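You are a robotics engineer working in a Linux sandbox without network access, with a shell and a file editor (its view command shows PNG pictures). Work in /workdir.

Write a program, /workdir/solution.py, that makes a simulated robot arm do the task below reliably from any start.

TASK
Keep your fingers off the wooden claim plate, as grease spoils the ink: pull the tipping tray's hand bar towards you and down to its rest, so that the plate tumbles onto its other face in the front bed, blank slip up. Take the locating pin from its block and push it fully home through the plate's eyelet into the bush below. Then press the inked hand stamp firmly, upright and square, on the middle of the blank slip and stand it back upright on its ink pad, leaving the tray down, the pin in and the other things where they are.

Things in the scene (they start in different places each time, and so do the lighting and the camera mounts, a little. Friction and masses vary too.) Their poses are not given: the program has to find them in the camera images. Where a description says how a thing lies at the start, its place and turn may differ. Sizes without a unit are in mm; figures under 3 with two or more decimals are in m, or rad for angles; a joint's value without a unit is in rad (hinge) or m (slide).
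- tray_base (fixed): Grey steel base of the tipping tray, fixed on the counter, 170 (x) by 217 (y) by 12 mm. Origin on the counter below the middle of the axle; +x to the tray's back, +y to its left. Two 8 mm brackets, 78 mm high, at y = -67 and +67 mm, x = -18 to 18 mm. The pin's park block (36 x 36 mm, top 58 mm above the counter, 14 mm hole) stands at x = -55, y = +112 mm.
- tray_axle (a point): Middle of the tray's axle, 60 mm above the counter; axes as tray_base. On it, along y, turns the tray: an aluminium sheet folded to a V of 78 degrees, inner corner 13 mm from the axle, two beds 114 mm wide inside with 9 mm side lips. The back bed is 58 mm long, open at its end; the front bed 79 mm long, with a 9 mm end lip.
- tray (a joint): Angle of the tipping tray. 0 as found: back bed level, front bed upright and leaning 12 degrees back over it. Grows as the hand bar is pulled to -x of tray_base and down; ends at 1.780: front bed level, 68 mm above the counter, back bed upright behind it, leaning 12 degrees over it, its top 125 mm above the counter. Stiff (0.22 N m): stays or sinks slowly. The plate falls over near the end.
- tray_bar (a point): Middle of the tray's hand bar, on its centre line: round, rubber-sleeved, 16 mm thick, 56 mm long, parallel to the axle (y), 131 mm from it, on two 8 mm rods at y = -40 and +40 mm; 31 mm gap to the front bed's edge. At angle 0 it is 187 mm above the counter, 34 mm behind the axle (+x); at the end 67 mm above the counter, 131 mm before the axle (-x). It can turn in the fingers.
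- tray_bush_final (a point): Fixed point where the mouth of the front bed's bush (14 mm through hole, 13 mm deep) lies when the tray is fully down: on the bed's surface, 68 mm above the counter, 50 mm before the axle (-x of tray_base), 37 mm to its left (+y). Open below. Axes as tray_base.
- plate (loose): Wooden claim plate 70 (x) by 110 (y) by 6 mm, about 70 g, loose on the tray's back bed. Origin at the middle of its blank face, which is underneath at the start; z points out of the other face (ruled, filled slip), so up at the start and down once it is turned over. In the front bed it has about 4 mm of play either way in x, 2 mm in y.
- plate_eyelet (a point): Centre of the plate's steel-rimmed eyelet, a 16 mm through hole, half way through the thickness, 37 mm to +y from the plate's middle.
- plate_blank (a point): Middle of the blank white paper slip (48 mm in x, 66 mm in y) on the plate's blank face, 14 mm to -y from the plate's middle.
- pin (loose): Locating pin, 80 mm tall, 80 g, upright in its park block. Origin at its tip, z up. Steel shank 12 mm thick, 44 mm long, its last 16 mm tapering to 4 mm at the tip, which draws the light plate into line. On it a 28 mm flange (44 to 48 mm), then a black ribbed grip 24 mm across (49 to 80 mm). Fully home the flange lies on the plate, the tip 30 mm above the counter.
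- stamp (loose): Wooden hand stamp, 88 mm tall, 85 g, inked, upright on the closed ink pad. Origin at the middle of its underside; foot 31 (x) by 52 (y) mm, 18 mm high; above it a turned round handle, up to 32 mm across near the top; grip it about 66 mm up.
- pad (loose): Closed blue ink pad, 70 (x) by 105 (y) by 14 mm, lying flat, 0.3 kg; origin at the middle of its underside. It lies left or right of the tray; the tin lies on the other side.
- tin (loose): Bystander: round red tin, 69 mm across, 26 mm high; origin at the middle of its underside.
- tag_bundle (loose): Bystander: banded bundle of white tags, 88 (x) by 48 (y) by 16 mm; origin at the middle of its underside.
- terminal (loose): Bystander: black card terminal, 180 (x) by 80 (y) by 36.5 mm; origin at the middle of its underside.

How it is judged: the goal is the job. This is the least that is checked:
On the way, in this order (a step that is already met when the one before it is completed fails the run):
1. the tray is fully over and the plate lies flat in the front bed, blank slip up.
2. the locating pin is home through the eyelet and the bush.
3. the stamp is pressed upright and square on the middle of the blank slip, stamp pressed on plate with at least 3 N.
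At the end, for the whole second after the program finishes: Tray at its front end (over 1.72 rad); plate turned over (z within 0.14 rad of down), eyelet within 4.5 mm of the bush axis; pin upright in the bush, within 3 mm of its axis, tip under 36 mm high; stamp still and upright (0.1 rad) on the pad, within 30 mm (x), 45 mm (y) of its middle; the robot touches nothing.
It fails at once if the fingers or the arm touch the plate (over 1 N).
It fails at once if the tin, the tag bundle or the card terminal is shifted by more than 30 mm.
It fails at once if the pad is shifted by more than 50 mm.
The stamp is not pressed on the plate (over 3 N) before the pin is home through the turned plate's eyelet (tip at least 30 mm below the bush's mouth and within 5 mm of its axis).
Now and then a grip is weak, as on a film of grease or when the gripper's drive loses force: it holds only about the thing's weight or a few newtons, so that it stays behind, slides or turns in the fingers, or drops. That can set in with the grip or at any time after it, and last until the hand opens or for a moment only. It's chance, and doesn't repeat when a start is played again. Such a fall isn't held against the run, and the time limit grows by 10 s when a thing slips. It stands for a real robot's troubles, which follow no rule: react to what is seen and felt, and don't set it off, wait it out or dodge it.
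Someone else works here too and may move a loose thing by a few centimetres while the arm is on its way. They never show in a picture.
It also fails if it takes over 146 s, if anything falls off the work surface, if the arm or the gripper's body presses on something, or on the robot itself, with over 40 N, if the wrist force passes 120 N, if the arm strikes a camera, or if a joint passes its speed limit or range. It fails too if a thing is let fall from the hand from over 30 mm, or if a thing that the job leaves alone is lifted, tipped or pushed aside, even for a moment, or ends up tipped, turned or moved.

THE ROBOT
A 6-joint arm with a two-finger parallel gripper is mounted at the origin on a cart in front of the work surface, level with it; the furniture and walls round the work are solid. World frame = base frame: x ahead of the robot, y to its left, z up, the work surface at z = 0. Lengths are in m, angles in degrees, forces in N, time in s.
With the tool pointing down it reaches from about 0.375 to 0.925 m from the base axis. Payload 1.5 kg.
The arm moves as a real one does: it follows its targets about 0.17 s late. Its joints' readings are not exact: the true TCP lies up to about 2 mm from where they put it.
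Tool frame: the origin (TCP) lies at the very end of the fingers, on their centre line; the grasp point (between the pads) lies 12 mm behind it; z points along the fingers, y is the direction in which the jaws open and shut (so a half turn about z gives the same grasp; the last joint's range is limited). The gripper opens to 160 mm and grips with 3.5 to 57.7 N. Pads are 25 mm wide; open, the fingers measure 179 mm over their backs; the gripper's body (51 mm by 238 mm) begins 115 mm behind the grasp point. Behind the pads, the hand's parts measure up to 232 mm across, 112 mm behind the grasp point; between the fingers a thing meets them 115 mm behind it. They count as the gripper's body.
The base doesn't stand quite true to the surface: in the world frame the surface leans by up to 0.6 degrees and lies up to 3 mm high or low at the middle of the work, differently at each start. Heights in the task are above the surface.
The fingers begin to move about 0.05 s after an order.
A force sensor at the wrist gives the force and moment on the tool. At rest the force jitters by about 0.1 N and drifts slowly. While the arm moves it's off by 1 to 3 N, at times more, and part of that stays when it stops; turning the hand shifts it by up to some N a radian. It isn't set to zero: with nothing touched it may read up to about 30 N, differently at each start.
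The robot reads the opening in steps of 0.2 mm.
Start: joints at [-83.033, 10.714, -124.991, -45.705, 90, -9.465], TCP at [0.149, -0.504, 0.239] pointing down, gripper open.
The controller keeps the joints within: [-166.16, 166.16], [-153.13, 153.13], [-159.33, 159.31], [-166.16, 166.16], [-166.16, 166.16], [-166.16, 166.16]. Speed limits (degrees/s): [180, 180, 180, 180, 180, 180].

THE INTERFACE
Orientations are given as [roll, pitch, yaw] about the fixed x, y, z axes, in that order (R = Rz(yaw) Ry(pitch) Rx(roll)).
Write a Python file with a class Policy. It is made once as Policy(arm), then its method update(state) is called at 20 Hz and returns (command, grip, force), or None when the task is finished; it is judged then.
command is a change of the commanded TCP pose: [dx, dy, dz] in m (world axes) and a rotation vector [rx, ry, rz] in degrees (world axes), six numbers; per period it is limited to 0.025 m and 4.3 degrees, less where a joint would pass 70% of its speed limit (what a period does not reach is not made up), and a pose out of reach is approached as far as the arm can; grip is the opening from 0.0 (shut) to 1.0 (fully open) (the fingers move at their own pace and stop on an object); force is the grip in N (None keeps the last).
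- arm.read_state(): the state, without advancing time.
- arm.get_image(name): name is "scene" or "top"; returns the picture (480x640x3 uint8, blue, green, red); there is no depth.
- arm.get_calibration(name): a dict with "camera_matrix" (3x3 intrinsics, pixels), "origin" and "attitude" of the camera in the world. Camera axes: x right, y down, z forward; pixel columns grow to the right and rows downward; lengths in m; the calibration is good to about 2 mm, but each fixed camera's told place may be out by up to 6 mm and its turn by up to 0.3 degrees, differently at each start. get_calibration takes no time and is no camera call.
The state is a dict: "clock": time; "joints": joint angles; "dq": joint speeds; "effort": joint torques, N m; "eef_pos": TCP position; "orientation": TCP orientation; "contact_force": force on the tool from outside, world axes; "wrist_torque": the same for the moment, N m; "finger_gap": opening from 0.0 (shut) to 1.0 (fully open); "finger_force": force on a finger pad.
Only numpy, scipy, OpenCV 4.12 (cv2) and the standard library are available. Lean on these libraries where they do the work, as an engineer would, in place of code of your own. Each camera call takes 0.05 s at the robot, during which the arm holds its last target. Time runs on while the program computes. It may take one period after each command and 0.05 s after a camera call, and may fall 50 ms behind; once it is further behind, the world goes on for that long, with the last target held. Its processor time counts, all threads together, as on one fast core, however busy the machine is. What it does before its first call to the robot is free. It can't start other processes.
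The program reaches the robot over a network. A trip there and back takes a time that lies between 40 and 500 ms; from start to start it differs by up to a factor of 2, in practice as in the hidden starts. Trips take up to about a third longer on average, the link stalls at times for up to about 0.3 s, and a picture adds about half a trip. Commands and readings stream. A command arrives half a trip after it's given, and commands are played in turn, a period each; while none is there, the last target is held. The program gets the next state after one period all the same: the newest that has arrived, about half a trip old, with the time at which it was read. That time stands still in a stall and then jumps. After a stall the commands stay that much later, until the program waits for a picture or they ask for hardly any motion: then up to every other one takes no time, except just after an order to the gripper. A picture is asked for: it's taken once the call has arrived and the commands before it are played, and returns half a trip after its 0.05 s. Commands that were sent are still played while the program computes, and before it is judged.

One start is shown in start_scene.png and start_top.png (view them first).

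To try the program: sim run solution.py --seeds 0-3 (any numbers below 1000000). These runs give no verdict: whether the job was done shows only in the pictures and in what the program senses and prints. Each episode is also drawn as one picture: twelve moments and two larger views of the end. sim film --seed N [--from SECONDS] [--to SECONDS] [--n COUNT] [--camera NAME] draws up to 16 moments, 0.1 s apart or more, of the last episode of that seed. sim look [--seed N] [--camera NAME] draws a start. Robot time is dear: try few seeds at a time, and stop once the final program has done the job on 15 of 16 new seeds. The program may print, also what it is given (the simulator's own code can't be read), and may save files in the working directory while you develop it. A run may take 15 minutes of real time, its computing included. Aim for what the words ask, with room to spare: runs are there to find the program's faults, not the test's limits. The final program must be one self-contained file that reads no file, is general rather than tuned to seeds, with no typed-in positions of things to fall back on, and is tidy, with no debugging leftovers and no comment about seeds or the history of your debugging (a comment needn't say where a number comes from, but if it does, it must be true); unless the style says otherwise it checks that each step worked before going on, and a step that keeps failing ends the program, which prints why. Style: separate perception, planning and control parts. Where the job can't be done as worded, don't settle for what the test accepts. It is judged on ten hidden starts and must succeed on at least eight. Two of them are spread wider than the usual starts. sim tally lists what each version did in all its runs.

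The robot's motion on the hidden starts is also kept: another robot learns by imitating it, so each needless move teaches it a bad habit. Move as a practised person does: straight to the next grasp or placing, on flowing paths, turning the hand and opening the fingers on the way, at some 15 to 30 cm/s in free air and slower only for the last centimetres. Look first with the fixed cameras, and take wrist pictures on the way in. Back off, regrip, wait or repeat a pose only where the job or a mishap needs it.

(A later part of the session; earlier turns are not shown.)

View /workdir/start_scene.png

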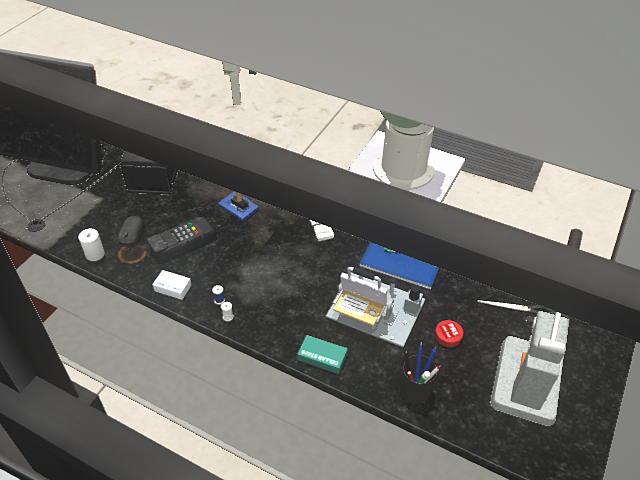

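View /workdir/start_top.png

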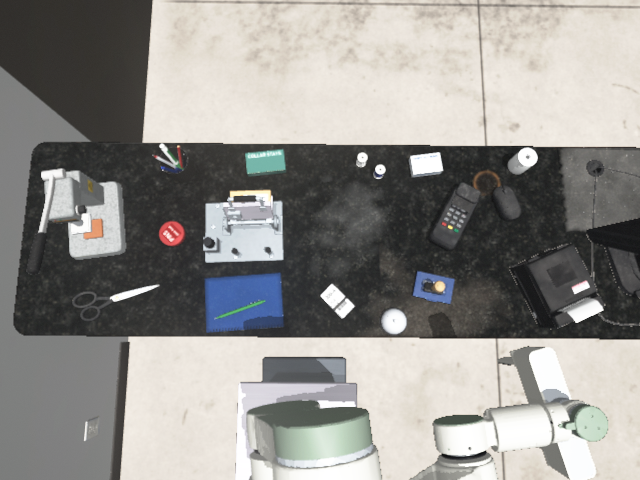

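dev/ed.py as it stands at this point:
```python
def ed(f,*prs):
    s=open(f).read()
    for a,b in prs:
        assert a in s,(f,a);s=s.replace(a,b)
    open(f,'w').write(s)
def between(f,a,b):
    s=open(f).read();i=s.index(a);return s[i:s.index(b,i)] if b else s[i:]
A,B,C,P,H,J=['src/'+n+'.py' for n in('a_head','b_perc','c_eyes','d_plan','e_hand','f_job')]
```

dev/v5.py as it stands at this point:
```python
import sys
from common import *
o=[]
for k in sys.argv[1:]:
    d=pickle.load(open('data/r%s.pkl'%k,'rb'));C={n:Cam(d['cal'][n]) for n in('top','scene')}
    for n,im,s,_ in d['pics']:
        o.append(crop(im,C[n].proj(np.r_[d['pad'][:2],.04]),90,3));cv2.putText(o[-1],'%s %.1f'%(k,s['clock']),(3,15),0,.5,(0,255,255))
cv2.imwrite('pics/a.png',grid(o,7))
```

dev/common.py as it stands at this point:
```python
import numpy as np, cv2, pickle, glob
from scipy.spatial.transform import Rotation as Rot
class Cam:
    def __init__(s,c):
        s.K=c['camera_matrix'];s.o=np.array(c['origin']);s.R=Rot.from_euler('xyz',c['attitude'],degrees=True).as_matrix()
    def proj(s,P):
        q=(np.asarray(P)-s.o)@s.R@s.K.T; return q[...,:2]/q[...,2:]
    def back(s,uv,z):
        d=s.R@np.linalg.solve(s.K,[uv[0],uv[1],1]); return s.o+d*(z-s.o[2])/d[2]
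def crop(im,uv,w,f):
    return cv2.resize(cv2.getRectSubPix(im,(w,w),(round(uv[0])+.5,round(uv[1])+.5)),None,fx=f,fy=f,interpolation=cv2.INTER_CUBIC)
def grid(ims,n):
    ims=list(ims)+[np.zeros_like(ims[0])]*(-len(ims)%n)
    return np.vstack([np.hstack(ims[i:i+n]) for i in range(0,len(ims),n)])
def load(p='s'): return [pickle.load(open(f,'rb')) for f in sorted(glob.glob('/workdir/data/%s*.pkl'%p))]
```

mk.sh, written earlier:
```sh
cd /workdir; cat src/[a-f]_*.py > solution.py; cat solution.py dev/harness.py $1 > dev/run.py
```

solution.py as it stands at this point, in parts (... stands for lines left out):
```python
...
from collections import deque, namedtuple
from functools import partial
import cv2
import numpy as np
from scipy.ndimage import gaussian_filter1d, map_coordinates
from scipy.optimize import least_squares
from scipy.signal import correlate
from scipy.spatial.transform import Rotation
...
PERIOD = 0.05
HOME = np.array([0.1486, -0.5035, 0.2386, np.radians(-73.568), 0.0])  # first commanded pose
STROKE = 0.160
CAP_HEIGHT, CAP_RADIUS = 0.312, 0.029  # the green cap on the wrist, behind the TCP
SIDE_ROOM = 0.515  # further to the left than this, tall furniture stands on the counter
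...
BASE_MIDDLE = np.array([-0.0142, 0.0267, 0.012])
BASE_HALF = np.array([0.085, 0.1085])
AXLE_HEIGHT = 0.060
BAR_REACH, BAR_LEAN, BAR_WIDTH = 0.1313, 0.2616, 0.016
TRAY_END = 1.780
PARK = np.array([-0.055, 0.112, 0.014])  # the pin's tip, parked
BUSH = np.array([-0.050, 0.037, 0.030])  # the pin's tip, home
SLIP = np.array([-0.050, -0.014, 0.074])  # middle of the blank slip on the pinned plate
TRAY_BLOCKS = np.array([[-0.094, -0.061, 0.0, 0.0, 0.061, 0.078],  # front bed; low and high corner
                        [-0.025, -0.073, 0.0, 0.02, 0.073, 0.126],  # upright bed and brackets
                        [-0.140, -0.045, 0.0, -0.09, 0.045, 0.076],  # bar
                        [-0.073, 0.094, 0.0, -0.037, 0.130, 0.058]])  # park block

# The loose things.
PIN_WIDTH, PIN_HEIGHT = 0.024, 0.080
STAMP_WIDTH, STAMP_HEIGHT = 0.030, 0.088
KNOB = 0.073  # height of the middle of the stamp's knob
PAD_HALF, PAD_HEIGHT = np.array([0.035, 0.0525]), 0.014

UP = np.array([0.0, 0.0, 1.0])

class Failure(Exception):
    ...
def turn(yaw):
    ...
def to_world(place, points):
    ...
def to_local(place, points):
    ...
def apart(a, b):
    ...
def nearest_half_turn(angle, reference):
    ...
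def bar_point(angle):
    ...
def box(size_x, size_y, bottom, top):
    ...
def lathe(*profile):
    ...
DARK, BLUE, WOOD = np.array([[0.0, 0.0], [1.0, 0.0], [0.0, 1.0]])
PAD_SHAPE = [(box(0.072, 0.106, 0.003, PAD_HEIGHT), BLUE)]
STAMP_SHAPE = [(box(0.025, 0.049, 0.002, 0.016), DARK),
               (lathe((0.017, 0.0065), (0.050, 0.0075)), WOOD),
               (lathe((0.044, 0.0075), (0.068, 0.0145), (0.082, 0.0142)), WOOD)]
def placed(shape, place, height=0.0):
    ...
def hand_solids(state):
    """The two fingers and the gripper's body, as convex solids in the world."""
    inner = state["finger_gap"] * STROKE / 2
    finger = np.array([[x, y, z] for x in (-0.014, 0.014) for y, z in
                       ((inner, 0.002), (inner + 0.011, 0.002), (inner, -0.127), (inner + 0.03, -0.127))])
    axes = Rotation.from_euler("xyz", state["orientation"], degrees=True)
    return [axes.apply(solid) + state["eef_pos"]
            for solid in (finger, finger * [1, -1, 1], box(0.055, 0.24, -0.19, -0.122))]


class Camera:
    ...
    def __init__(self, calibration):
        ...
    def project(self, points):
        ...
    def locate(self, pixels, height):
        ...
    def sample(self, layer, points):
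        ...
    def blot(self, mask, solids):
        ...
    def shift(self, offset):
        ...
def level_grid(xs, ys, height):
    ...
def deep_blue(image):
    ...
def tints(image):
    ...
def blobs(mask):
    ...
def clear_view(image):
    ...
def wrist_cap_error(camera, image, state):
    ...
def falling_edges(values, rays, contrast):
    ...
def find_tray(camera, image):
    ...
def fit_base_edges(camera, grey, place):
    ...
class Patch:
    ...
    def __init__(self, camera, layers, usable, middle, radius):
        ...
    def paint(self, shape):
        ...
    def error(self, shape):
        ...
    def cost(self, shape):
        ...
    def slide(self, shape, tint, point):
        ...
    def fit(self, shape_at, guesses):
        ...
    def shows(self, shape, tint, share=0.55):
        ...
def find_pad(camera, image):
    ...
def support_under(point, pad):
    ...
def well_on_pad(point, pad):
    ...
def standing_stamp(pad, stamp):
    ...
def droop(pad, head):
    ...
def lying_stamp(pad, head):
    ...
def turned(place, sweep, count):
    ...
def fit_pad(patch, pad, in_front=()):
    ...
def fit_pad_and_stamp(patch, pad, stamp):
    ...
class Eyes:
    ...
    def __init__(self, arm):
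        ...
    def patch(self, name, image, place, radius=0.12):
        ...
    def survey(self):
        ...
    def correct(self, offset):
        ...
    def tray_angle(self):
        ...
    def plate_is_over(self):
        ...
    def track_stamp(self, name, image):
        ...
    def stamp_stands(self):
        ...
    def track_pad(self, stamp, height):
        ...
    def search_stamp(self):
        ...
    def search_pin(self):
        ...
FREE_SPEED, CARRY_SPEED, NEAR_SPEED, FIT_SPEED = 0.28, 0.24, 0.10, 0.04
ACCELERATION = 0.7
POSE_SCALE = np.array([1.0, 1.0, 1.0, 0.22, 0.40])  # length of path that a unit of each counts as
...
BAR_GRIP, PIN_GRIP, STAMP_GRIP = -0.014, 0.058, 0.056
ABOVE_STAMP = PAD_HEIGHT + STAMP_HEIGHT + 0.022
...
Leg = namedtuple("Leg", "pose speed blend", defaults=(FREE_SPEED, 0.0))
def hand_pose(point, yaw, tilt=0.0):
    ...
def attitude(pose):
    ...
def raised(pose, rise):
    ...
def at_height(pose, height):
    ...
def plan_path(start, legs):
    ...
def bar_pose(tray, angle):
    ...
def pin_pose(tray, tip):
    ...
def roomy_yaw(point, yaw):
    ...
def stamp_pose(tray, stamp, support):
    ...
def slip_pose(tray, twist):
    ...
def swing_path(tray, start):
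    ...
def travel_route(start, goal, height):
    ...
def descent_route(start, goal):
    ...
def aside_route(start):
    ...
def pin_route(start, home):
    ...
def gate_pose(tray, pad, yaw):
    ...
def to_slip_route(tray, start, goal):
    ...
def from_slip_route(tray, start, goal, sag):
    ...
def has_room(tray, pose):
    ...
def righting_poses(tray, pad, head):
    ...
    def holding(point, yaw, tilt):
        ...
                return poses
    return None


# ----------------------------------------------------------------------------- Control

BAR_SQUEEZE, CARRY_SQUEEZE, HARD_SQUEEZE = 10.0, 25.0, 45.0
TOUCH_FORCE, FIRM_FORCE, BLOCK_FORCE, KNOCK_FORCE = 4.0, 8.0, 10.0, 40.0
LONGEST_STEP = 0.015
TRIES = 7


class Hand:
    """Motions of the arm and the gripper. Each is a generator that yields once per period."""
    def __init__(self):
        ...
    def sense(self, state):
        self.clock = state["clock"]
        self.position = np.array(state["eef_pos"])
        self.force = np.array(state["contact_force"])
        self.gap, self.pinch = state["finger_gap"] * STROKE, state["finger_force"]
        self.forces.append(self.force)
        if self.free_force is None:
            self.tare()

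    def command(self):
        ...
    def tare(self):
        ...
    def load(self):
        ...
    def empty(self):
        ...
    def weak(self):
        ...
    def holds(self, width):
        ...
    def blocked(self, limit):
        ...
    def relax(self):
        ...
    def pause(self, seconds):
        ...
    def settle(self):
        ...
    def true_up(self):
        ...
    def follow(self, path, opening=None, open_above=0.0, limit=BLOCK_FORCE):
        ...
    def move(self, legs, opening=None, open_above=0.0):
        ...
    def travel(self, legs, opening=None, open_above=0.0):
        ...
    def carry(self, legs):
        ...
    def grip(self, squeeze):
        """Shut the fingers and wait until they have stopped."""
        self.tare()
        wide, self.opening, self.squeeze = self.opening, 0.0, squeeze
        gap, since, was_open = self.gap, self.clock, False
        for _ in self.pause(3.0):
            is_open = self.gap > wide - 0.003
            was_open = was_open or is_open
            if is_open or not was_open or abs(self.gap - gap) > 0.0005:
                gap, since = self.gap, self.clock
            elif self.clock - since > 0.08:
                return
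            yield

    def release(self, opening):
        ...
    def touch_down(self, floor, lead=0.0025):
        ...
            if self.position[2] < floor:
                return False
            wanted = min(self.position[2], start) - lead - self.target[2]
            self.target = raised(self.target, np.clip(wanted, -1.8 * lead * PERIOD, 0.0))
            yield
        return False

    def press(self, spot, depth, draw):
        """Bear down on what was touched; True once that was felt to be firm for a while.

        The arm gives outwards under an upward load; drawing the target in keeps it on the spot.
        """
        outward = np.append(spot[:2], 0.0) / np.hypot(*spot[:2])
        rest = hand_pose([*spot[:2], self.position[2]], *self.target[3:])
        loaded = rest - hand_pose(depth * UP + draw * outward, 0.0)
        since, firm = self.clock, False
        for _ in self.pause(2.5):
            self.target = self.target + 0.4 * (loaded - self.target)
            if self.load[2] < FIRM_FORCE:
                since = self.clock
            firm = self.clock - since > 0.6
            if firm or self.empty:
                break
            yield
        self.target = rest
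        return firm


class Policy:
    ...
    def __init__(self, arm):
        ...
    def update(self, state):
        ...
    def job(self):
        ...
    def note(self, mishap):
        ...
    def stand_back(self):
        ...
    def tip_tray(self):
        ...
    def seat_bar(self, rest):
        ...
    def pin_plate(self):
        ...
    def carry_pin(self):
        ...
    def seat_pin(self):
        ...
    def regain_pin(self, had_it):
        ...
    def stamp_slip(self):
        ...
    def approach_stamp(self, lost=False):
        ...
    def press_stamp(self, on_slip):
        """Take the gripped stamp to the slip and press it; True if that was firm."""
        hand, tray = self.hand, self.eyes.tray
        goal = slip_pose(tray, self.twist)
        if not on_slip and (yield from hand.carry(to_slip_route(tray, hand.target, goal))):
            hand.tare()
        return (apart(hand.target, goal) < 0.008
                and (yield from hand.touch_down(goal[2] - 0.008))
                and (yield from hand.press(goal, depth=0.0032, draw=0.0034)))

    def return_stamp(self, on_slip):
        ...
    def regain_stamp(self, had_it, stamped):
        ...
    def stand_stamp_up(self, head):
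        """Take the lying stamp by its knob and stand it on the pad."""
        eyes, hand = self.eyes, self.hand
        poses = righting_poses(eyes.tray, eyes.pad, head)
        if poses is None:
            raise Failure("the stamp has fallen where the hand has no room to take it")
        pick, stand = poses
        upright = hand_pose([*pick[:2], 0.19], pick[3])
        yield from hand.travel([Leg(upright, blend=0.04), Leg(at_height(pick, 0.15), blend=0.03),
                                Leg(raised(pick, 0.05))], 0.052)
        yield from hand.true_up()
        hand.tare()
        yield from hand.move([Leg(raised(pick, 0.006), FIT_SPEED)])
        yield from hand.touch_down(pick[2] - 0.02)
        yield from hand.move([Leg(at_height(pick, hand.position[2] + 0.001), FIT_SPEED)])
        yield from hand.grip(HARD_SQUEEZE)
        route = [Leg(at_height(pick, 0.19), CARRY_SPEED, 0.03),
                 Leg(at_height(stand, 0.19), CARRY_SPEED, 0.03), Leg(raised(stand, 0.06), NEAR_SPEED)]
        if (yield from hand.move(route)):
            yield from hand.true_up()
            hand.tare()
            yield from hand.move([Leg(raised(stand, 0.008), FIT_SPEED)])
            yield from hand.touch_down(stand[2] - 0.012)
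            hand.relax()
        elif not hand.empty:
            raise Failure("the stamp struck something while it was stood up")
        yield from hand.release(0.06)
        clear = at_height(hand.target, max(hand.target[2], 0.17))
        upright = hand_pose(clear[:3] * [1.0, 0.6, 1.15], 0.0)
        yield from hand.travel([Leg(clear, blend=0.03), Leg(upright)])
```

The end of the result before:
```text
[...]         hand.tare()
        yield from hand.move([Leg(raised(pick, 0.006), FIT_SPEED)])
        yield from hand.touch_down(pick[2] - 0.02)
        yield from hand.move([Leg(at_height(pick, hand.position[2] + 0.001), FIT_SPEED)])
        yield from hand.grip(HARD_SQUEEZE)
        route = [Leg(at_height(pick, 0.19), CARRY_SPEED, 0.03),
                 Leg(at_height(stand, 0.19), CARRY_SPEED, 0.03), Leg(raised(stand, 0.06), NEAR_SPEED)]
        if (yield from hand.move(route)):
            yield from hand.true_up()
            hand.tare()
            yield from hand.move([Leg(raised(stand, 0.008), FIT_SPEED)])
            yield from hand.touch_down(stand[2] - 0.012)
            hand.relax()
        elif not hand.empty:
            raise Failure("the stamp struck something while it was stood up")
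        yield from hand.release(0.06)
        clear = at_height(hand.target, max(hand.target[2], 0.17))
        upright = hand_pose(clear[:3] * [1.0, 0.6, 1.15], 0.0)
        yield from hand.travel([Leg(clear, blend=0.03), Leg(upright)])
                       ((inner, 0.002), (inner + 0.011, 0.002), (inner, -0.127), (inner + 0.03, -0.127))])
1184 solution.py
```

```bash
cd /workdir; PYTHONPATH=dev python3 - <<'E'
from ed import *
ed(A,('SLIP = np.array([-0.050,','SLIP = np.array([-0.051,'))
ed(H,('''        self.tare()
        wide,''','''        wide,'''),('''            was_open = was_open or is_open
''','''            if is_open:
                was_open, self.free_force = True, self.force
'''),('10.0, 40.0','10.0, 50.0'),('def press(self, spot, depth, draw)','def press(self, spot, depth, draw, seconds)'),('since > 0.6','since > seconds'),('firm for a while','firm for so long'))
ed(J,('draw=0.0)','draw=0.0, seconds=0.15)'),('draw=0.0034)','draw=0.0034, seconds=0.65)'),
('''        upright = hand_pose(clear[:3] * [1.0, 0.6, 1.15], 0.0)
''','''        upright = hand_pose([clear[0], 0.6 * clear[1], 0.2], 0.0)  # nearer the counter's middle
'''))
ed(B,(between(B,'    finger = np.array','    axes = '),'''    outline = (inner, 0.002), (inner + 0.011, 0.002), (inner, -0.127), (inner + 0.03, -0.127)
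    finger = np.array([[x, y, z] for x in (-0.014, 0.014) for y, z in outline])
'''))
ed(A,('PIN_WIDTH, PIN_HEIGHT = 0.024, 0.080','PIN_WIDTH = 0.024'))
E
sh dev/mk.sh; sed -n '1,/^# -* Control/p' solution.py | head -c 29000
```

```bash
cd /workdir; sim run solution.py --seeds 100-107
```

```text
"""Turn the claim plate over in the tipping tray, pin it, stamp it and put the stamp back.

Perception (Camera, Eyes) finds the things in the two fixed cameras.
Planning (plan_path and the *_route functions) lays out the hand's paths.
Control (Hand) plays them and feels for contact; Policy runs and checks the steps.

Lengths are in m and angles in rad. A hand pose is [x, y, z, yaw, tilt]: the hand points down
with its jaws along y, is tilted about the jaws' line and is then turned about the vertical.
A place is [x, y, yaw] on the counter.
"""
from collections import deque, namedtuple
from functools import partial

import cv2
import numpy as np
from scipy.ndimage import gaussian_filter1d, map_coordinates
from scipy.optimize import least_squares
from scipy.signal import correlate
from scipy.spatial.transform import Rotation

# ----------------------------------------------------------------------------- Geometry

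# The robot.
PERIOD = 0.05
HOME = np.array([0.1486, -0.5035, 0.2386, np.radians(-73.568), 0.0])  # first commanded pose
STROKE = 0.160
CAP_HEIGHT, CAP_RADIUS = 0.312, 0.029  # the green cap on the wrist, behind the TCP
SIDE_ROOM = 0.515  # further to the left than this, tall furniture stands on the counter

# The tray, in the frame of its base.
BASE_MIDDLE = np.array([-0.0142, 0.0267, 0.012])
BASE_HALF = np.array([0.085, 0.1085])
AXLE_HEIGHT = 0.060
BAR_REACH, BAR_LEAN, BAR_WIDTH = 0.1313, 0.2616, 0.016
TRAY_END = 1.780
PARK = np.array([-0.055, 0.112, 0.014])  # the pin's tip, parked
BUSH = np.array([-0.050, 0.037, 0.030])  # the pin's tip, home
SLIP = np.array([-0.051, -0.014, 0.074])  # middle of the blank slip on the pinned plate
TRAY_BLOCKS = np.array([[-0.094, -0.061, 0.0, 0.0, 0.061, 0.078],  # front bed; low and high corner
                        [-0.025, -0.073, 0.0, 0.02, 0.073, 0.126],  # upright bed and brackets
                        [-0.140, -0.045, 0.0, -0.09, 0.045, 0.076],  # bar
                        [-0.073, 0.094, 0.0, -0.037, 0.130, 0.058]])  # park block

# The loose things.
PIN_WIDTH = 0.024
STAMP_WIDTH, STAMP_HEIGHT = 0.030, 0.088
KNOB = 0.073  # height of the middle of the stamp's knob
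PAD_HALF, PAD_HEIGHT = np.array([0.035, 0.0525]), 0.014

UP = np.array([0.0, 0.0, 1.0])


class Failure(Exception):
    """The job cannot go on; the message says why."""


def turn(yaw):
    """Rotation matrix about the vertical."""
    c, s = np.cos(yaw), np.sin(yaw)
    return np.array([[c, -s, 0.0], [s, c, 0.0], [0.0, 0.0, 1.0]])


def to_world(place, points):
    return np.asarray(points) @ turn(place[2]).T + [place[0], place[1], 0.0]


def to_local(place, points):
    return (np.asarray(points) - [place[0], place[1], 0.0]) @ turn(place[2])


def apart(a, b):
    """Level distance between two points, places or poses."""
    return np.hypot(a[0] - b[0], a[1] - b[1])


def nearest_half_turn(angle, reference):
    """The angle, give or take half turns, that is nearest to the reference."""
    return reference + (angle - reference + np.pi / 2) % np.pi - np.pi / 2


def bar_point(angle):
    """Middle of the hand bar in the base's frame, at an angle of the tray."""
    lean = BAR_LEAN - angle
    return np.array([BAR_REACH * np.sin(lean), 0.0, AXLE_HEIGHT + BAR_REACH * np.cos(lean)])


# ----------------------------------------------------------------------------- Perception

def box(size_x, size_y, bottom, top):
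    return np.array([[i * size_x / 2, j * size_y / 2, z]
                     for i in (-1, 1) for j in (-1, 1) for z in (bottom, top)])


def lathe(*profile):
    """Points on a turned solid, from (height, radius) pairs."""
    angles = np.linspace(0, 2 * np.pi, 16, endpoint=False)
    return np.array([[r * np.cos(a), r * np.sin(a), z] for z, r in profile for a in angles])


# A shape is a list of convex solids in the order of painting, each with its tint.
DARK, BLUE, WOOD = np.array([[0.0, 0.0], [1.0, 0.0], [0.0, 1.0]])
PAD_SHAPE = [(box(0.072, 0.106, 0.003, PAD_HEIGHT), BLUE)]
STAMP_SHAPE = [(box(0.025, 0.049, 0.002, 0.016), DARK),
               (lathe((0.017, 0.0065), (0.050, 0.0075)), WOOD),
               (lathe((0.044, 0.0075), (0.068, 0.0145), (0.082, 0.0142)), WOOD)]


def placed(shape, place, height=0.0):
    return [(to_world(place, points) + height * UP, tint) for points, tint in shape]


def hand_solids(state):
    """The two fingers and the gripper's body, as convex solids in the world."""
    inner = state["finger_gap"] * STROKE / 2
    outline = (inner, 0.002), (inner + 0.011, 0.002), (inner, -0.127), (inner + 0.03, -0.127)
    finger = np.array([[x, y, z] for x in (-0.014, 0.014) for y, z in outline])
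    axes = Rotation.from_euler("xyz", state["orientation"], degrees=True)
    return [axes.apply(solid) + state["eef_pos"]
            for solid in (finger, finger * [1, -1, 1], box(0.055, 0.24, -0.19, -0.122))]


class Camera:
    """Pinhole model of a fixed camera."""

    def __init__(self, calibration):
        self.matrix = np.array(calibration["camera_matrix"], float)
        self.origin = np.array(calibration["origin"], float)
        self.axes = Rotation.from_euler("xyz", calibration["attitude"], degrees=True).as_matrix()

    def project(self, points):
        rays = (np.asarray(points) - self.origin) @ self.axes @ self.matrix.T
        return rays[..., :2] / rays[..., 2:]

    def locate(self, pixels, height):
        """The points at a given height that are seen in the pixels."""
        rays = np.insert(np.asarray(pixels, float), 2, 1.0, axis=-1)
        rays = rays @ np.linalg.inv(self.matrix).T @ self.axes.T
        return self.origin + rays * (height - self.origin[2]) / rays[..., 2:]

    def sample(self, layer, points):
        """Values of a one-channel picture at world points."""
        pixels = self.project(points)
        return map_coordinates(layer, [pixels[..., 1], pixels[..., 0]], np.float32, order=1)

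    def blot(self, mask, solids):
        """The mask without the pixels that the convex solids cover."""
        mask = mask.astype(np.uint8)
        for solid in solids:
            cv2.fillConvexPoly(mask, cv2.convexHull(self.project(solid).round().astype(np.int32)), 0)
        return mask

    def shift(self, offset):
        """Correct the camera's place, so that all it sees moves by a level offset."""
        self.origin[:2] += offset[:2]


def level_grid(xs, ys, height):
    return np.stack(np.broadcast_arrays(xs[:, None], ys[None, :], height), axis=-1)


def deep_blue(image):
    blue, green, red = cv2.split(image.astype(np.float32))
    return np.clip((blue - red - 4) / 32, 0, 1) * ((red < 0.82 * blue) & (green < 0.93 * blue))


def tints(image):
    """How blue and how wood-coloured each pixel is, from 0 to 1. Lettering on blue is blue."""
    blue, green, red = cv2.split(image.astype(np.float32))
    wood = np.minimum((red - blue - 18) / 40, (green - blue - 4) / 16)
    pad = deep_blue(image)
    amid = cv2.morphologyEx(pad, cv2.MORPH_CLOSE, np.ones((17, 17))) > 0.4
    lettering = amid * np.minimum((blue - 95) / 40, (blue - red + 25) / 15)
    return np.clip(np.dstack([np.maximum(pad, lettering), wood]), 0, 1)


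def blobs(mask):
    """The pixels (column, row) of each connected patch of a mask, specks left out."""
    count, labels, stats, _ = cv2.connectedComponentsWithStats(mask.astype(np.uint8))
    return [np.argwhere(labels[y:y + h, x:x + w] == k)[:, ::-1] + [x, y]
            for k, (x, y, w, h, area) in zip(range(1, count), stats[1:]) if area >= 20]


def clear_view(image):
    """Mask of the pixels that no large, smooth surface (the window frame) stands in front of."""
    grey = cv2.GaussianBlur(image.mean(axis=2, dtype=np.float32), (0, 0), 0.8)
    smooth = cv2.morphologyEx(grey, cv2.MORPH_GRADIENT, np.ones((5, 5))) < 5
    smooth = cv2.erode(smooth.astype(np.uint8), np.ones((7, 7)))
    _, labels, stats, _ = cv2.connectedComponentsWithStats(smooth)
    large = smooth * (stats[labels, cv2.CC_STAT_AREA] > 1500)
    return cv2.dilate(large, cv2.getStructuringElement(cv2.MORPH_ELLIPSE, (19, 19))) == 0


def wrist_cap_error(camera, image, state):
    """Where the robot says its wrist cap is, less where the camera sees it; zero if unseen."""
    axis = Rotation.from_euler("xyz", state["orientation"], degrees=True).apply(UP)
    cap = state["eef_pos"] - CAP_HEIGHT * axis
    blue, green, red = cv2.split(image.astype(np.float32))
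    greenness = 1 - (blue + red + 2) / (2 * green + 2)
    # Only the rim's far half stands out against the floor.
    away = np.arctan2(*(cap - camera.origin)[1::-1])
    angles = away + np.linspace(-1.3, 1.3, 40)
    spokes = np.column_stack([np.cos(angles), np.sin(angles), 0 * angles])
    rays = cap + spokes[:, None] * np.arange(0.006, 0.052, 0.0005)[:, None]
    rim, _ = falling_edges(camera.sample(greenness, rays), rays, 0.05)
    if len(rim) < 25:
        return np.zeros(2)
    fit = least_squares(lambda c: np.linalg.norm(rim[:, :2] - c, axis=1) - CAP_RADIUS,
                        cap[:2], loss="soft_l1", f_scale=0.001)
    return cap[:2] - fit.x


def falling_edges(values, rays, contrast):
    """Where the values last fall through their middle along each ray, and which rays count."""
    inner, outer = values[:, :5].mean(axis=1), values[:, -5:].mean(axis=1)
    excess = values - (inner + outer)[:, None] / 2
    rows = np.flatnonzero((inner - outer > contrast) & (excess[:, -1] < 0))
    after = values.shape[1] - np.argmax(excess[rows, ::-1] > 0, axis=1)
    high, low = excess[rows, after - 1], excess[rows, after]
    share = (high / (high - low))[:, None]
    return rays[rows, after - 1] * (1 - share) + rays[rows, after] * share, rows


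def find_tray(camera, image):
    """Place of the tray's base: a light rectangle on the dark counter, with wood at its back."""
    step = 0.004
    xs, ys = np.arange(0.30, 1.0, step), np.arange(-0.65, 0.65, step)
    grid = level_grid(xs, ys, BASE_MIDDLE[2])
    grey = image.min(axis=2)
    plan = camera.sample(grey, grid)
    light = np.clip((plan - np.percentile(plan, 25) - 45) / 15, -1, 1).astype(np.float32)
    wood = camera.sample(tints(image)[..., 1], level_grid(xs, ys, SLIP[2]))
    span = step * np.arange(-42, 43)
    best_score, place = -np.inf, None
    for yaw in np.radians(np.arange(-60, 61, 3)):
        local = level_grid(span, span, 0.0) @ turn(yaw)
        outside = (np.abs(local[..., :2]) - BASE_HALF).max(axis=-1)
        outline = -np.sign(outside) * (np.abs(outside) < 0.016)
        plate = (np.abs(local + BASE_MIDDLE - [0.045, 0, 0])[..., :2] < [0.04, 0.06]).all(axis=-1)
        score = cv2.filter2D(light, -1, outline / np.abs(outline).sum())
        score += np.minimum(3 * cv2.filter2D(wood, -1, plate / plate.sum()), 0.25)
        i, j = np.unravel_index(score.argmax(), score.shape)
        if score[i, j] > best_score:
            best_score = score[i, j]
            place = np.append((grid[i, j] - turn(yaw) @ BASE_MIDDLE)[:2], yaw)
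    if best_score < 0.6:
        raise Failure("the tipping tray is not to be seen")
    for _ in range(3):
        place = fit_base_edges(camera, grey, place)
    return place


def fit_base_edges(camera, grey, place):
    """Refine the base's place on its outline."""
    feet, normals = [], []
    for axis, sign in ((0, 1), (0, -1), (1, 1), (1, -1)):
        normal, along = sign * np.eye(3)[axis], np.eye(3)[1 - axis]
        middle = BASE_MIDDLE + normal * BASE_HALF[axis]
        if normal @ (to_local(place, camera.origin) - middle) > 0:
            middle[2] /= 2  # this side face shows, about half as bright as the top
        for s in np.arange(0.006 - BASE_HALF[1 - axis], BASE_HALF[1 - axis] - 0.005, 0.002):
            feet.append(middle + s * along)
            normals.append(normal)
    feet, normals = np.array(feet), np.array(normals)
    rays = to_world(place, feet[:, None] + normals[:, None] * np.linspace(-0.009, 0.009, 37)[:, None])
    edge, rows = falling_edges(camera.sample(grey, rays), rays, 35)
    if len(rows) < 100:
        raise Failure("too little of the tray base's outline is to be seen")
    return least_squares(lambda p: ((to_local(p, edge) - feet[rows]) * normals[rows]).sum(axis=1),
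                         place, loss="cauchy", f_scale=0.0007).x


class Patch:
    """The part of a picture round a point, for matching shapes to its tints."""

    def __init__(self, camera, layers, usable, middle, radius):
        self.camera = camera
        reach = radius * camera.matrix[0, 0] / np.linalg.norm(middle - camera.origin)
        corners = camera.project(middle) + [[-reach], [reach]]
        (left, top), (right, bottom) = corners.clip(0, layers.shape[1::-1]).astype(int)
        rows, columns = np.mgrid[top:bottom, left:right]
        self.size = rows.shape
        self.pixels = np.array([columns.ravel(), rows.ravel()], float)
        self.usable = usable[rows, columns].reshape(-1, 1)
        self.seen = layers[rows, columns].reshape(-1, 2) * self.usable

    def paint(self, shape):
        """The tints that a shape would give, with edges as soft as the camera's."""
        canvas = np.zeros(self.seen.shape)
        for points, tint in shape:
            corners = self.camera.project(points)
            corners = corners[cv2.convexHull(corners.astype(np.float32), returnPoints=False)[:, 0]]
            normals = (np.roll(corners, -1, axis=0) - corners) @ [[0, -1], [1, 0]]
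            normals /= np.linalg.norm(normals, axis=1, keepdims=True) + 1e-12
            outside = (normals @ self.pixels - (normals * corners).sum(axis=1)[:, None]).max(axis=0)
            canvas += np.clip(0.5 - outside / 1.4, 0, 1)[:, None] * (tint - canvas)
        return canvas

    def error(self, shape):
        return (self.paint(shape) * self.usable - self.seen).ravel()

    def cost(self, shape):
        return np.square(self.error(shape)).sum()

    def slide(self, shape, tint, point):
        """The level offset of a point on a shape that best lays one of its tints on the picture."""
        overlap = correlate((self.seen @ tint).reshape(self.size),
                            (self.paint(shape) @ tint).reshape(self.size), method="fft")
        lag = np.subtract(np.unravel_index(overlap.argmax(), overlap.shape), self.size)[::-1] + 1
        return self.camera.locate(self.camera.project(point) + lag, point[2]) - point

    def fit(self, shape_at, guesses):
        """The parameters for which shape_at matches best, refined from the best guess."""
        guess = min(guesses, key=lambda g: self.cost(shape_at(g)))
        return least_squares(lambda p: self.error(shape_at(p)), guess,
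                             x_scale="jac", ftol=1e-4, max_nfev=15).x

    def shows(self, shape, tint, share=0.55):
        """Whether a tint of the shape is there; None if too little of it would be in view."""
        expected = self.paint(shape) @ tint
        in_view = expected * self.usable[:, 0]
        if in_view.sum() < 0.08 * expected.sum() + 1:
            return None
        return np.minimum(in_view, self.seen @ tint).sum() > share * in_view.sum()


def find_pad(camera, image):
    """Rough place of the blue patch that has the ink pad's size, or None."""
    best_error, place = 0.03, None
    for blob in blobs(deep_blue(image) > 0.4):
        points = camera.locate(blob, PAD_HEIGHT)[:, :2].astype(np.float32)
        (x, y), (a, b), degrees = cv2.minAreaRect(points * 1000)
        error = np.hypot(min(a, b) - 74, max(a, b) - 108) / 1000
        if error < best_error:
            best_error = error
            place = np.array([x / 1000, y / 1000, np.radians(degrees + 90 * (a > b))])
    return place


def support_under(point, pad):
    """Height of the pad or the counter, whichever lies under a point."""
    on_pad = (np.abs(to_local(pad, [*point[:2], 0.0])[:2]) < PAD_HALF).all()
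    return PAD_HEIGHT if on_pad else 0.0


def well_on_pad(point, pad):
    return (np.abs(to_local(pad, [*point[:2], 0.0])[:2]) < PAD_HALF - 0.018).all()


def standing_stamp(pad, stamp):
    return placed(PAD_SHAPE, pad) + placed(STAMP_SHAPE, stamp, support_under(stamp, pad))


def droop(pad, head):
    """The angle by which a lying stamp's handle slopes down from its foot to its knob."""
    length = KNOB - 0.009
    foot = to_world(head, [-length, 0.0, 0.0])
    return np.arcsin((support_under(foot, pad) - support_under(head, pad) + 0.005) / length)


def lying_stamp(pad, head):
    """The stamp on its side, with its knob at the place head and pointing along that one's x."""
    over = Rotation.from_euler("y", np.pi / 2 + droop(pad, head))
    laid = [(over.apply(points - KNOB * UP), tint) for points, tint in STAMP_SHAPE]
    return placed(PAD_SHAPE, pad) + placed(laid, head, support_under(head, pad) + STAMP_WIDTH / 2)


def turned(place, sweep, count):
    """The place at evenly spread turns, beginning with its own."""
    return [place + sweep * k / count * UP for k in range(count)]


def fit_pad(patch, pad, in_front=()):
    """The pad's place, which may be some centimetres from the given one."""
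    moved = pad + patch.slide(placed(PAD_SHAPE, pad), BLUE, to_world(pad, PAD_HEIGHT * UP))
    return patch.fit(lambda p: placed(PAD_SHAPE, p) + list(in_front),
                     [pad] + turned(moved, np.pi, 9))


def fit_pad_and_stamp(patch, pad, stamp):
    """Their places, each of which may be some centimetres from the given one."""
    knob = to_world(stamp, (support_under(stamp, pad) + KNOB) * UP)
    moved = stamp + patch.slide(standing_stamp(pad, stamp), WOOD, knob)
    pad = fit_pad(patch, pad, placed(STAMP_SHAPE, moved, PAD_HEIGHT))
    return pad, patch.fit(lambda s: standing_stamp(pad, s), [stamp] + turned(moved, np.pi, 9))


class Eyes:
    """Takes the pictures and keeps the places of the tray, the pad and the stamp."""

    def __init__(self, arm):
        self.arm = arm
        self.cameras = {name: Camera(arm.get_calibration(name)) for name in ("top", "scene")}
        self.top, self.scene = self.cameras.values()
        self.usable = {}  # for each camera, the pixels where pad and stamp can be told
        self.tray = self.pad = self.stamp = None

    def patch(self, name, image, place, radius=0.12):
        camera = self.cameras[name]
        usable = camera.blot(self.usable[name], hand_solids(self.arm.read_state()))
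        return Patch(camera, tints(image), usable, to_world(place, 0.04 * UP), radius)

    def survey(self):
        """Find everything, with the top camera trued on the wrist and the other one on that."""
        images = {name: self.arm.get_image(name) for name in self.cameras}
        top = images["top"]
        self.usable = {"top": np.ones(top.shape[:2], bool), "scene": clear_view(images["scene"])}
        self.top.shift(wrist_cap_error(self.top, top, self.arm.read_state()))
        self.tray = find_tray(self.top, top)
        rough = find_pad(self.top, top)
        if rough is None:
            raise Failure("the ink pad is not to be seen")
        patch = self.patch("top", top, rough, 0.08)
        self.pad, self.stamp = fit_pad_and_stamp(patch, rough, rough)
        if not patch.shows(standing_stamp(self.pad, self.stamp), WOOD):
            raise Failure("the stamp is not to be seen on its pad")

        patch = self.patch("scene", images["scene"], self.pad, 0.10)
        pad, stamp = fit_pad_and_stamp(patch, self.pad, self.stamp)
        if patch.shows(standing_stamp(pad, stamp), WOOD) and apart(stamp, self.stamp) < 0.04:
            self.scene.shift(self.stamp - stamp)
            difference = nearest_half_turn(stamp[2] - self.stamp[2], 0.0)
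            if abs(difference) < 0.2:
                self.stamp[2] += difference / 2
        else:
            self.usable["scene"][:] = False

        # Other blue or wooden things must not be taken for the pad or the stamp later on.
        around = to_world(self.pad, box(0.085, 0.12, 0.0, 0.11))
        for name, camera in self.cameras.items():
            others = camera.blot(tints(images[name]).max(axis=2) > 0.4, [around])
            self.usable[name] &= cv2.dilate(others, None) == 0

    def correct(self, offset):
        """Move all that was seen by an offset, in the tray's axes, that the hand has felt."""
        offset = turn(self.tray[2]) @ offset
        for camera in self.cameras.values():
            camera.shift(offset)
        self.tray, self.pad, self.stamp = (p + offset for p in (self.tray, self.pad, self.stamp))

    def tray_angle(self):
        """The angle at which both cameras show the bar's dark sleeve between its bright ends."""
        angles = np.linspace(0.0, TRAY_END, 120)
        bar = np.array([bar_point(angle) for angle in angles])[:, None]
        along = np.outer([-0.035, 0.035, -0.02, -0.01, 0.0, 0.01, 0.02], [0, 1, 0])
        score = 0.0
        for name, camera in self.cameras.items():
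            grey = camera.sample(self.arm.get_image(name).min(axis=2),
                                 to_world(self.tray, bar + along))
            score += grey[:, :2].min(axis=1) - grey[:, 2:].max(axis=1)
        return angles[gaussian_filter1d(score, 2.0).argmax()]

    def plate_is_over(self):
        """Whether the plate's wooden rim and its slip show at the front of the front bed."""
        image = self.arm.get_image("top")
        self.track_stamp("top", image)
        strip = level_grid(np.arange(-0.086, -0.059, 0.002), np.arange(-0.04, 0.012, 0.002), SLIP[2])
        wood = self.top.sample(tints(image)[..., 1], to_world(self.tray, strip)).mean(axis=1)
        return wood.max() > 0.3 and wood[-1] < 0.5 * wood.max()

    def track_stamp(self, name, image):
        """Follow the upright stamp; False if it is gone, None if this camera cannot tell."""
        patch = self.patch(name, image, self.stamp)
        if patch.shows(standing_stamp(self.pad, self.stamp), WOOD) is None:
            return None
        pad, stamp = fit_pad_and_stamp(patch, self.pad, self.stamp)
        shape = standing_stamp(pad, stamp)
        if not (patch.shows(shape, WOOD, 0.6 if name == "top" else 0.78)
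                and patch.shows(shape, BLUE, 0.75)):
            return False
        if apart(stamp, self.stamp) > 0.004 or abs(np.sin(stamp[2] - self.stamp[2])) > 0.17:
            self.pad, self.stamp = pad, stamp
        return True

    def stamp_stands(self):
        """Look at the stamp under the hand; False if it does not stand about where it did."""
        stands = self.track_stamp("scene", self.arm.get_image("scene"))
        if stands is None:
            self.track_stamp("top", self.arm.get_image("top"))  # the arm may well be in its way
        return stands is not False

    def track_pad(self, stamp, height):
        """Look at the pad under the stamp that the hand holds over it."""
        patch = self.patch("scene", self.arm.get_image("scene"), self.pad)
        held = placed(STAMP_SHAPE, stamp, height)
        pad = fit_pad(patch, self.pad, held)
        if patch.shows(placed(PAD_SHAPE, pad) + held, BLUE) and apart(pad, self.pad) > 0.008:
            self.pad = pad

    def search_stamp(self):
        """Seek a lost stamp. Returns its knob's place if it lies, and None if it stands."""
        image, side_image = (self.arm.get_image(name) for name in self.cameras)
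        self.pad = fit_pad(self.patch("top", image, self.pad), self.pad)
        findings = []
        for blob in blobs((tints(image)[..., 1] > 0.5) & self.usable["top"]):
            middle = self.top.locate(blob.mean(axis=0), SLIP[2])
            on_plate = apart(middle, to_world(self.tray, SLIP)) < 0.05
            if on_plate or not 50 < len(blob) < 400 or apart(middle, self.tray) > 0.7:
                continue
            patch = self.patch("top", image, middle, 0.08)
            views = patch, self.patch("scene", side_image, middle, 0.10)
            for model, height in ((standing_stamp, 0.08), (lying_stamp, 0.02)):
                guess = self.top.locate(blob.mean(axis=0), height) * [1, 1, 0]
                shape_at = partial(model, self.pad)
                place = patch.fit(shape_at, [g + patch.slide(shape_at(g), WOOD, guess + height * UP)
                                             for g in turned(guess, 2 * np.pi, 18)])
                if patch.shows(shape_at(place), WOOD, 0.45):
                    gain = sum(view.cost(placed(PAD_SHAPE, self.pad)) - view.cost(shape_at(place))
                               for view in views)
                    findings.append((gain, model is lying_stamp, place))
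        if not findings:
            raise Failure("the stamp is lost: it is not to be seen on the pad or the counter")
        _, lies, place = max(findings, key=lambda finding: finding[0])
        if lies:
            return place
        self.stamp = place
        return None

    def search_pin(self):
        """Seek a lost pin by its black grip; returns the hole it stands in, PARK or BUSH."""
        step = 0.001
        grid = level_grid(np.arange(-0.085, -0.02, step), np.arange(0.02, 0.128, step), 0.088)
        grey = self.top.sample(self.arm.get_image("top").max(axis=2), to_world(self.tray, grid))
        dark = np.pad(grey < 0.5 * np.median(grey), 1).astype(np.uint8)
        radius = step * cv2.distanceTransform(dark, cv2.DIST_L2, 5)[1:-1, 1:-1]
        spot = grid[np.unravel_index(radius.argmax(), radius.shape)]
        for seat in (PARK, BUSH):
            if radius.max() > 0.008 and apart(spot, seat) < 0.013:
                return seat
        raise Failure("the pin has fallen where the fingers cannot take it safely")


# ----------------------------------------------------------------------------- Planning

FREE_SPEED, CARRY_SPEED, NEAR_SPEED, FIT_SPEED = 0.28, 0.24, 0.10, 0.04
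ACCELERATION = 0.7
POSE_SCALE = np.array([1.0, 1.0, 1.0, 0.22, 0.40])  # length of path that a unit of each counts as

# Where the finger tips go: below the bar's centre line, above the pin's tip and the stamp's sole.
BAR_GRIP, PIN_GRIP, STAMP_GRIP = -0.014, 0.058, 0.056
ABOVE_STAMP = PAD_HEIGHT + STAMP_HEIGHT + 0.022

# A waypoint, the speed towards it and how far from it the path may begin to round the corner.
Leg = namedtuple("Leg", "pose speed blend", defaults=(FREE_SPEED, 0.0))


def hand_pose(point, yaw, tilt=0.0):
    return np.array([*point, yaw, tilt])


def attitude(pose):
    return Rotation.from_euler("xyz", [np.pi, pose[4], pose[3]])


def raised(pose, rise):
    return pose + [0.0, 0.0, rise, 0.0, 0.0]


def at_height(pose, height):
    return raised(pose, height - pose[2])


def plan_path(start, legs):
    """One pose per period along the legs, with round corners and a gentle start and stop."""
    corners = np.array([start] + [leg.pose for leg in legs]) * POSE_SCALE
    spans = np.diff(corners, axis=0)
    lengths = np.linalg.norm(spans, axis=1) + 1e-9
    blends = np.array([0.0] + [leg.blend for leg in legs[:-1]] + [0.0])
    reach = spans / np.maximum(lengths, blends[:-1] + blends[1:])[:, None]
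    points, limits = [corners[0]], [0.0]
    for i, leg in enumerate(legs):
        corner, blend = corners[i + 1], blends[i + 1]
        entry = corner - blend * reach[i]
        straight = np.linalg.norm(entry - points[-1])
        if straight > 1e-6:
            count = int(straight / 0.002) + 2
            points.extend(np.linspace(points[-1], entry, count + 1)[1:])
            limits.extend([leg.speed] * count)
        if blend > 0:
            u = np.linspace(0, 1, 21)[1:, None]
            points.extend(corner + blend * (u ** 2 * reach[i + 1] - (1 - u) ** 2 * reach[i]))
            limits.extend(np.linspace(leg.speed, legs[i + 1].speed, 20))
    points, speeds = np.array(points), np.array(limits[:-1] + [0.0])
    steps = np.linalg.norm(np.diff(points, axis=0), axis=1)
    gain = 2 * ACCELERATION * np.append(0.0, np.cumsum(steps))
    rising = np.minimum.accumulate(speeds ** 2 - gain) + gain
    falling = np.minimum.accumulate((speeds ** 2 + gain)[::-1])[::-1] - gain
    speeds = np.sqrt(np.minimum(rising, falling).clip(1e-8))
    times = np.append(0.0, np.cumsum(2 * steps / (speeds[:-1] + speeds[1:])))
    ticks = np.arange(0.0, times[-1] + 2 * PERIOD, PERIOD)
    poses = np.column_stack([np.interp(ticks, times, column) for column in points.T])
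    poses[:-1] = gaussian_filter1d(poses, 0.8, axis=0, mode="nearest")[:-1]
    return poses / POSE_SCALE


def bar_pose(tray, angle):
    """The hand on the bar, jaws across it."""
    return hand_pose(to_world(tray, bar_point(angle) + BAR_GRIP * UP), tray[2] - np.pi / 2)


def pin_pose(tray, tip):
    """The hand on the pin, jaws along the axle to keep the fingers clear of the upright bed."""
    return hand_pose(to_world(tray, tip + PIN_GRIP * UP), tray[2])


def roomy_yaw(point, yaw):
    """The yaw, changed no more than it takes to keep the gripper's body from the furniture."""
    yaws = yaw + np.radians([0, 10, -10, 20, -20, 30, -30, 40, -40])
    extent = point[1] + 0.119 * np.abs(np.cos(yaws)) + 0.02 * np.abs(np.sin(yaws))
    return yaws[np.maximum(extent, SIDE_ROOM).argmin()]


def stamp_pose(tray, stamp, support):
    """The hand on the upright stamp, with it
```

```text
seed 100: ran (38.9 s, 0.51 s of it while the program computed)
  peaks (forces smoothed over 0.04 s; joint_speed as a share of its limit): {'wrist_N': 22.53, 'joint_speed': 0.34}
  printed:
    Done: plate turned, pinned and stamped; stamp back on its pad.
seed 101: ran (43.89 s, 0.57 s of it while the program computed)
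  peaks (forces smoothed over 0.04 s; joint_speed as a share of its limit): {'wrist_N': 31.3, 'joint_speed': 0.37}
  printed:
    20.9 s: the grip on the pin is poor
    Done: plate turned, pinned and stamped; stamp back on its pad.
seed 102: ran (39.35 s, 0.62 s of it while the program computed)
  peaks (forces smoothed over 0.04 s; joint_speed as a share of its limit): {'wrist_N': 22.0, 'joint_speed': 0.36}
  printed:
    24.0 s: the grip on the stamp is poor
    Done: plate turned, pinned and stamped; stamp back on its pad.
seed 103: ran (36.88 s, 0.39 s of it while the program computed)
  peaks (forces smoothed over 0.04 s; joint_speed as a share of its limit): {'wrist_N': 21.42, 'joint_speed': 0.32}
  printed:
    Done: plate turned, pinned and stamped; stamp back on its pad.
seed 104: ran (37.64 s, 0.52 s of it while the program computed)
  peaks (forces smoothed over 0.04 s; joint_speed as a share of its limit): {'wrist_N': 25.29, 'joint_speed': 0.33}
  printed:
    Done: plate turned, pinned and stamped; stamp back on its pad.
seed 105: ran (42.38 s, 0.44 s of it while the program computed)
  peaks (forces smoothed over 0.04 s; joint_speed as a share of its limit): {'wrist_N': 28.17, 'joint_speed': 0.33}
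  printed:
    Done: plate turned, pinned and stamped; stamp back on its pad.
seed 106: ran (37.93 s, 0.52 s of it while the program computed)
  peaks (forces smoothed over 0.04 s; joint_speed as a share of its limit): {'wrist_N': 28.9, 'joint_speed': 0.35}
  printed:
    Done: plate turned, pinned and stamped; stamp back on its pad.
seed 107: ran (51.04 s, 0.67 s of it while the program computed)
  peaks (forces smoothed over 0.04 s; joint_speed as a share of its limit): {'wrist_N': 23.97, 'joint_speed': 0.39}
  printed:
    22.3 s: the stamp is not where it was
    Done: plate turned, pinned and stamped; stamp back on its pad.
seed 100 drawn, picture: /workdir/pics/film_58_100.png
seed 101 drawn, picture: /workdir/pics/film_58_101.png
seed 102 drawn, picture: /workdir/pics/film_58_102.png
seed 103 drawn, picture: /workdir/pics/film_58_103.png
seed 104 drawn, picture: /workdir/pics/film_58_104.png
seed 105 drawn, picture: /workdir/pics/film_58_105.png
seed 106 drawn, picture: /workdir/pics/film_58_106.png
seed 107 drawn, picture: /workdir/pics/film_58_107.png
8 run
```

```bash
cd /workdir; sim run dev/run.py --seeds 107 > dev/o.txt; cat dev/o.txt; python3 dev/v5.py $(grep -o 'log [0-9]*' dev/o.txt | cut -c5-)
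cat > dev/ends.py <<'E'
import sys
from common import *
cv2.imwrite('pics/b.png',grid([np.hstack([(i:=cv2.imread(f))[800:1010,60:480],i[845:1055,730:1150]]) for f in sys.argv[1:]],2))
E
python3 dev/ends.py pics/film_58_*.png
```

View /workdir/pics/a.png

View /workdir/pics/b.png

```text
seed 107: ran (61.04 s, 0.68 s of it while the program computed)
  peaks (forces smoothed over 0.04 s; joint_speed as a share of its limit): {'wrist_N': 48.23, 'joint_speed': 0.39}
  printed:
    18.9 s: the grip on the pin is poor
    20.6 s: the grip on the pin is poor
    32.0 s: the stamp is not where it was
    Done: plate turned, pinned and stamped; stamp back on its pad.
    log 28134 felt[-0.  0.] top:True felt[0.  2.5] scene:False scene:False scene:True
seed 107 drawn, picture: /workdir/pics/film_59_107.png
1 run
```

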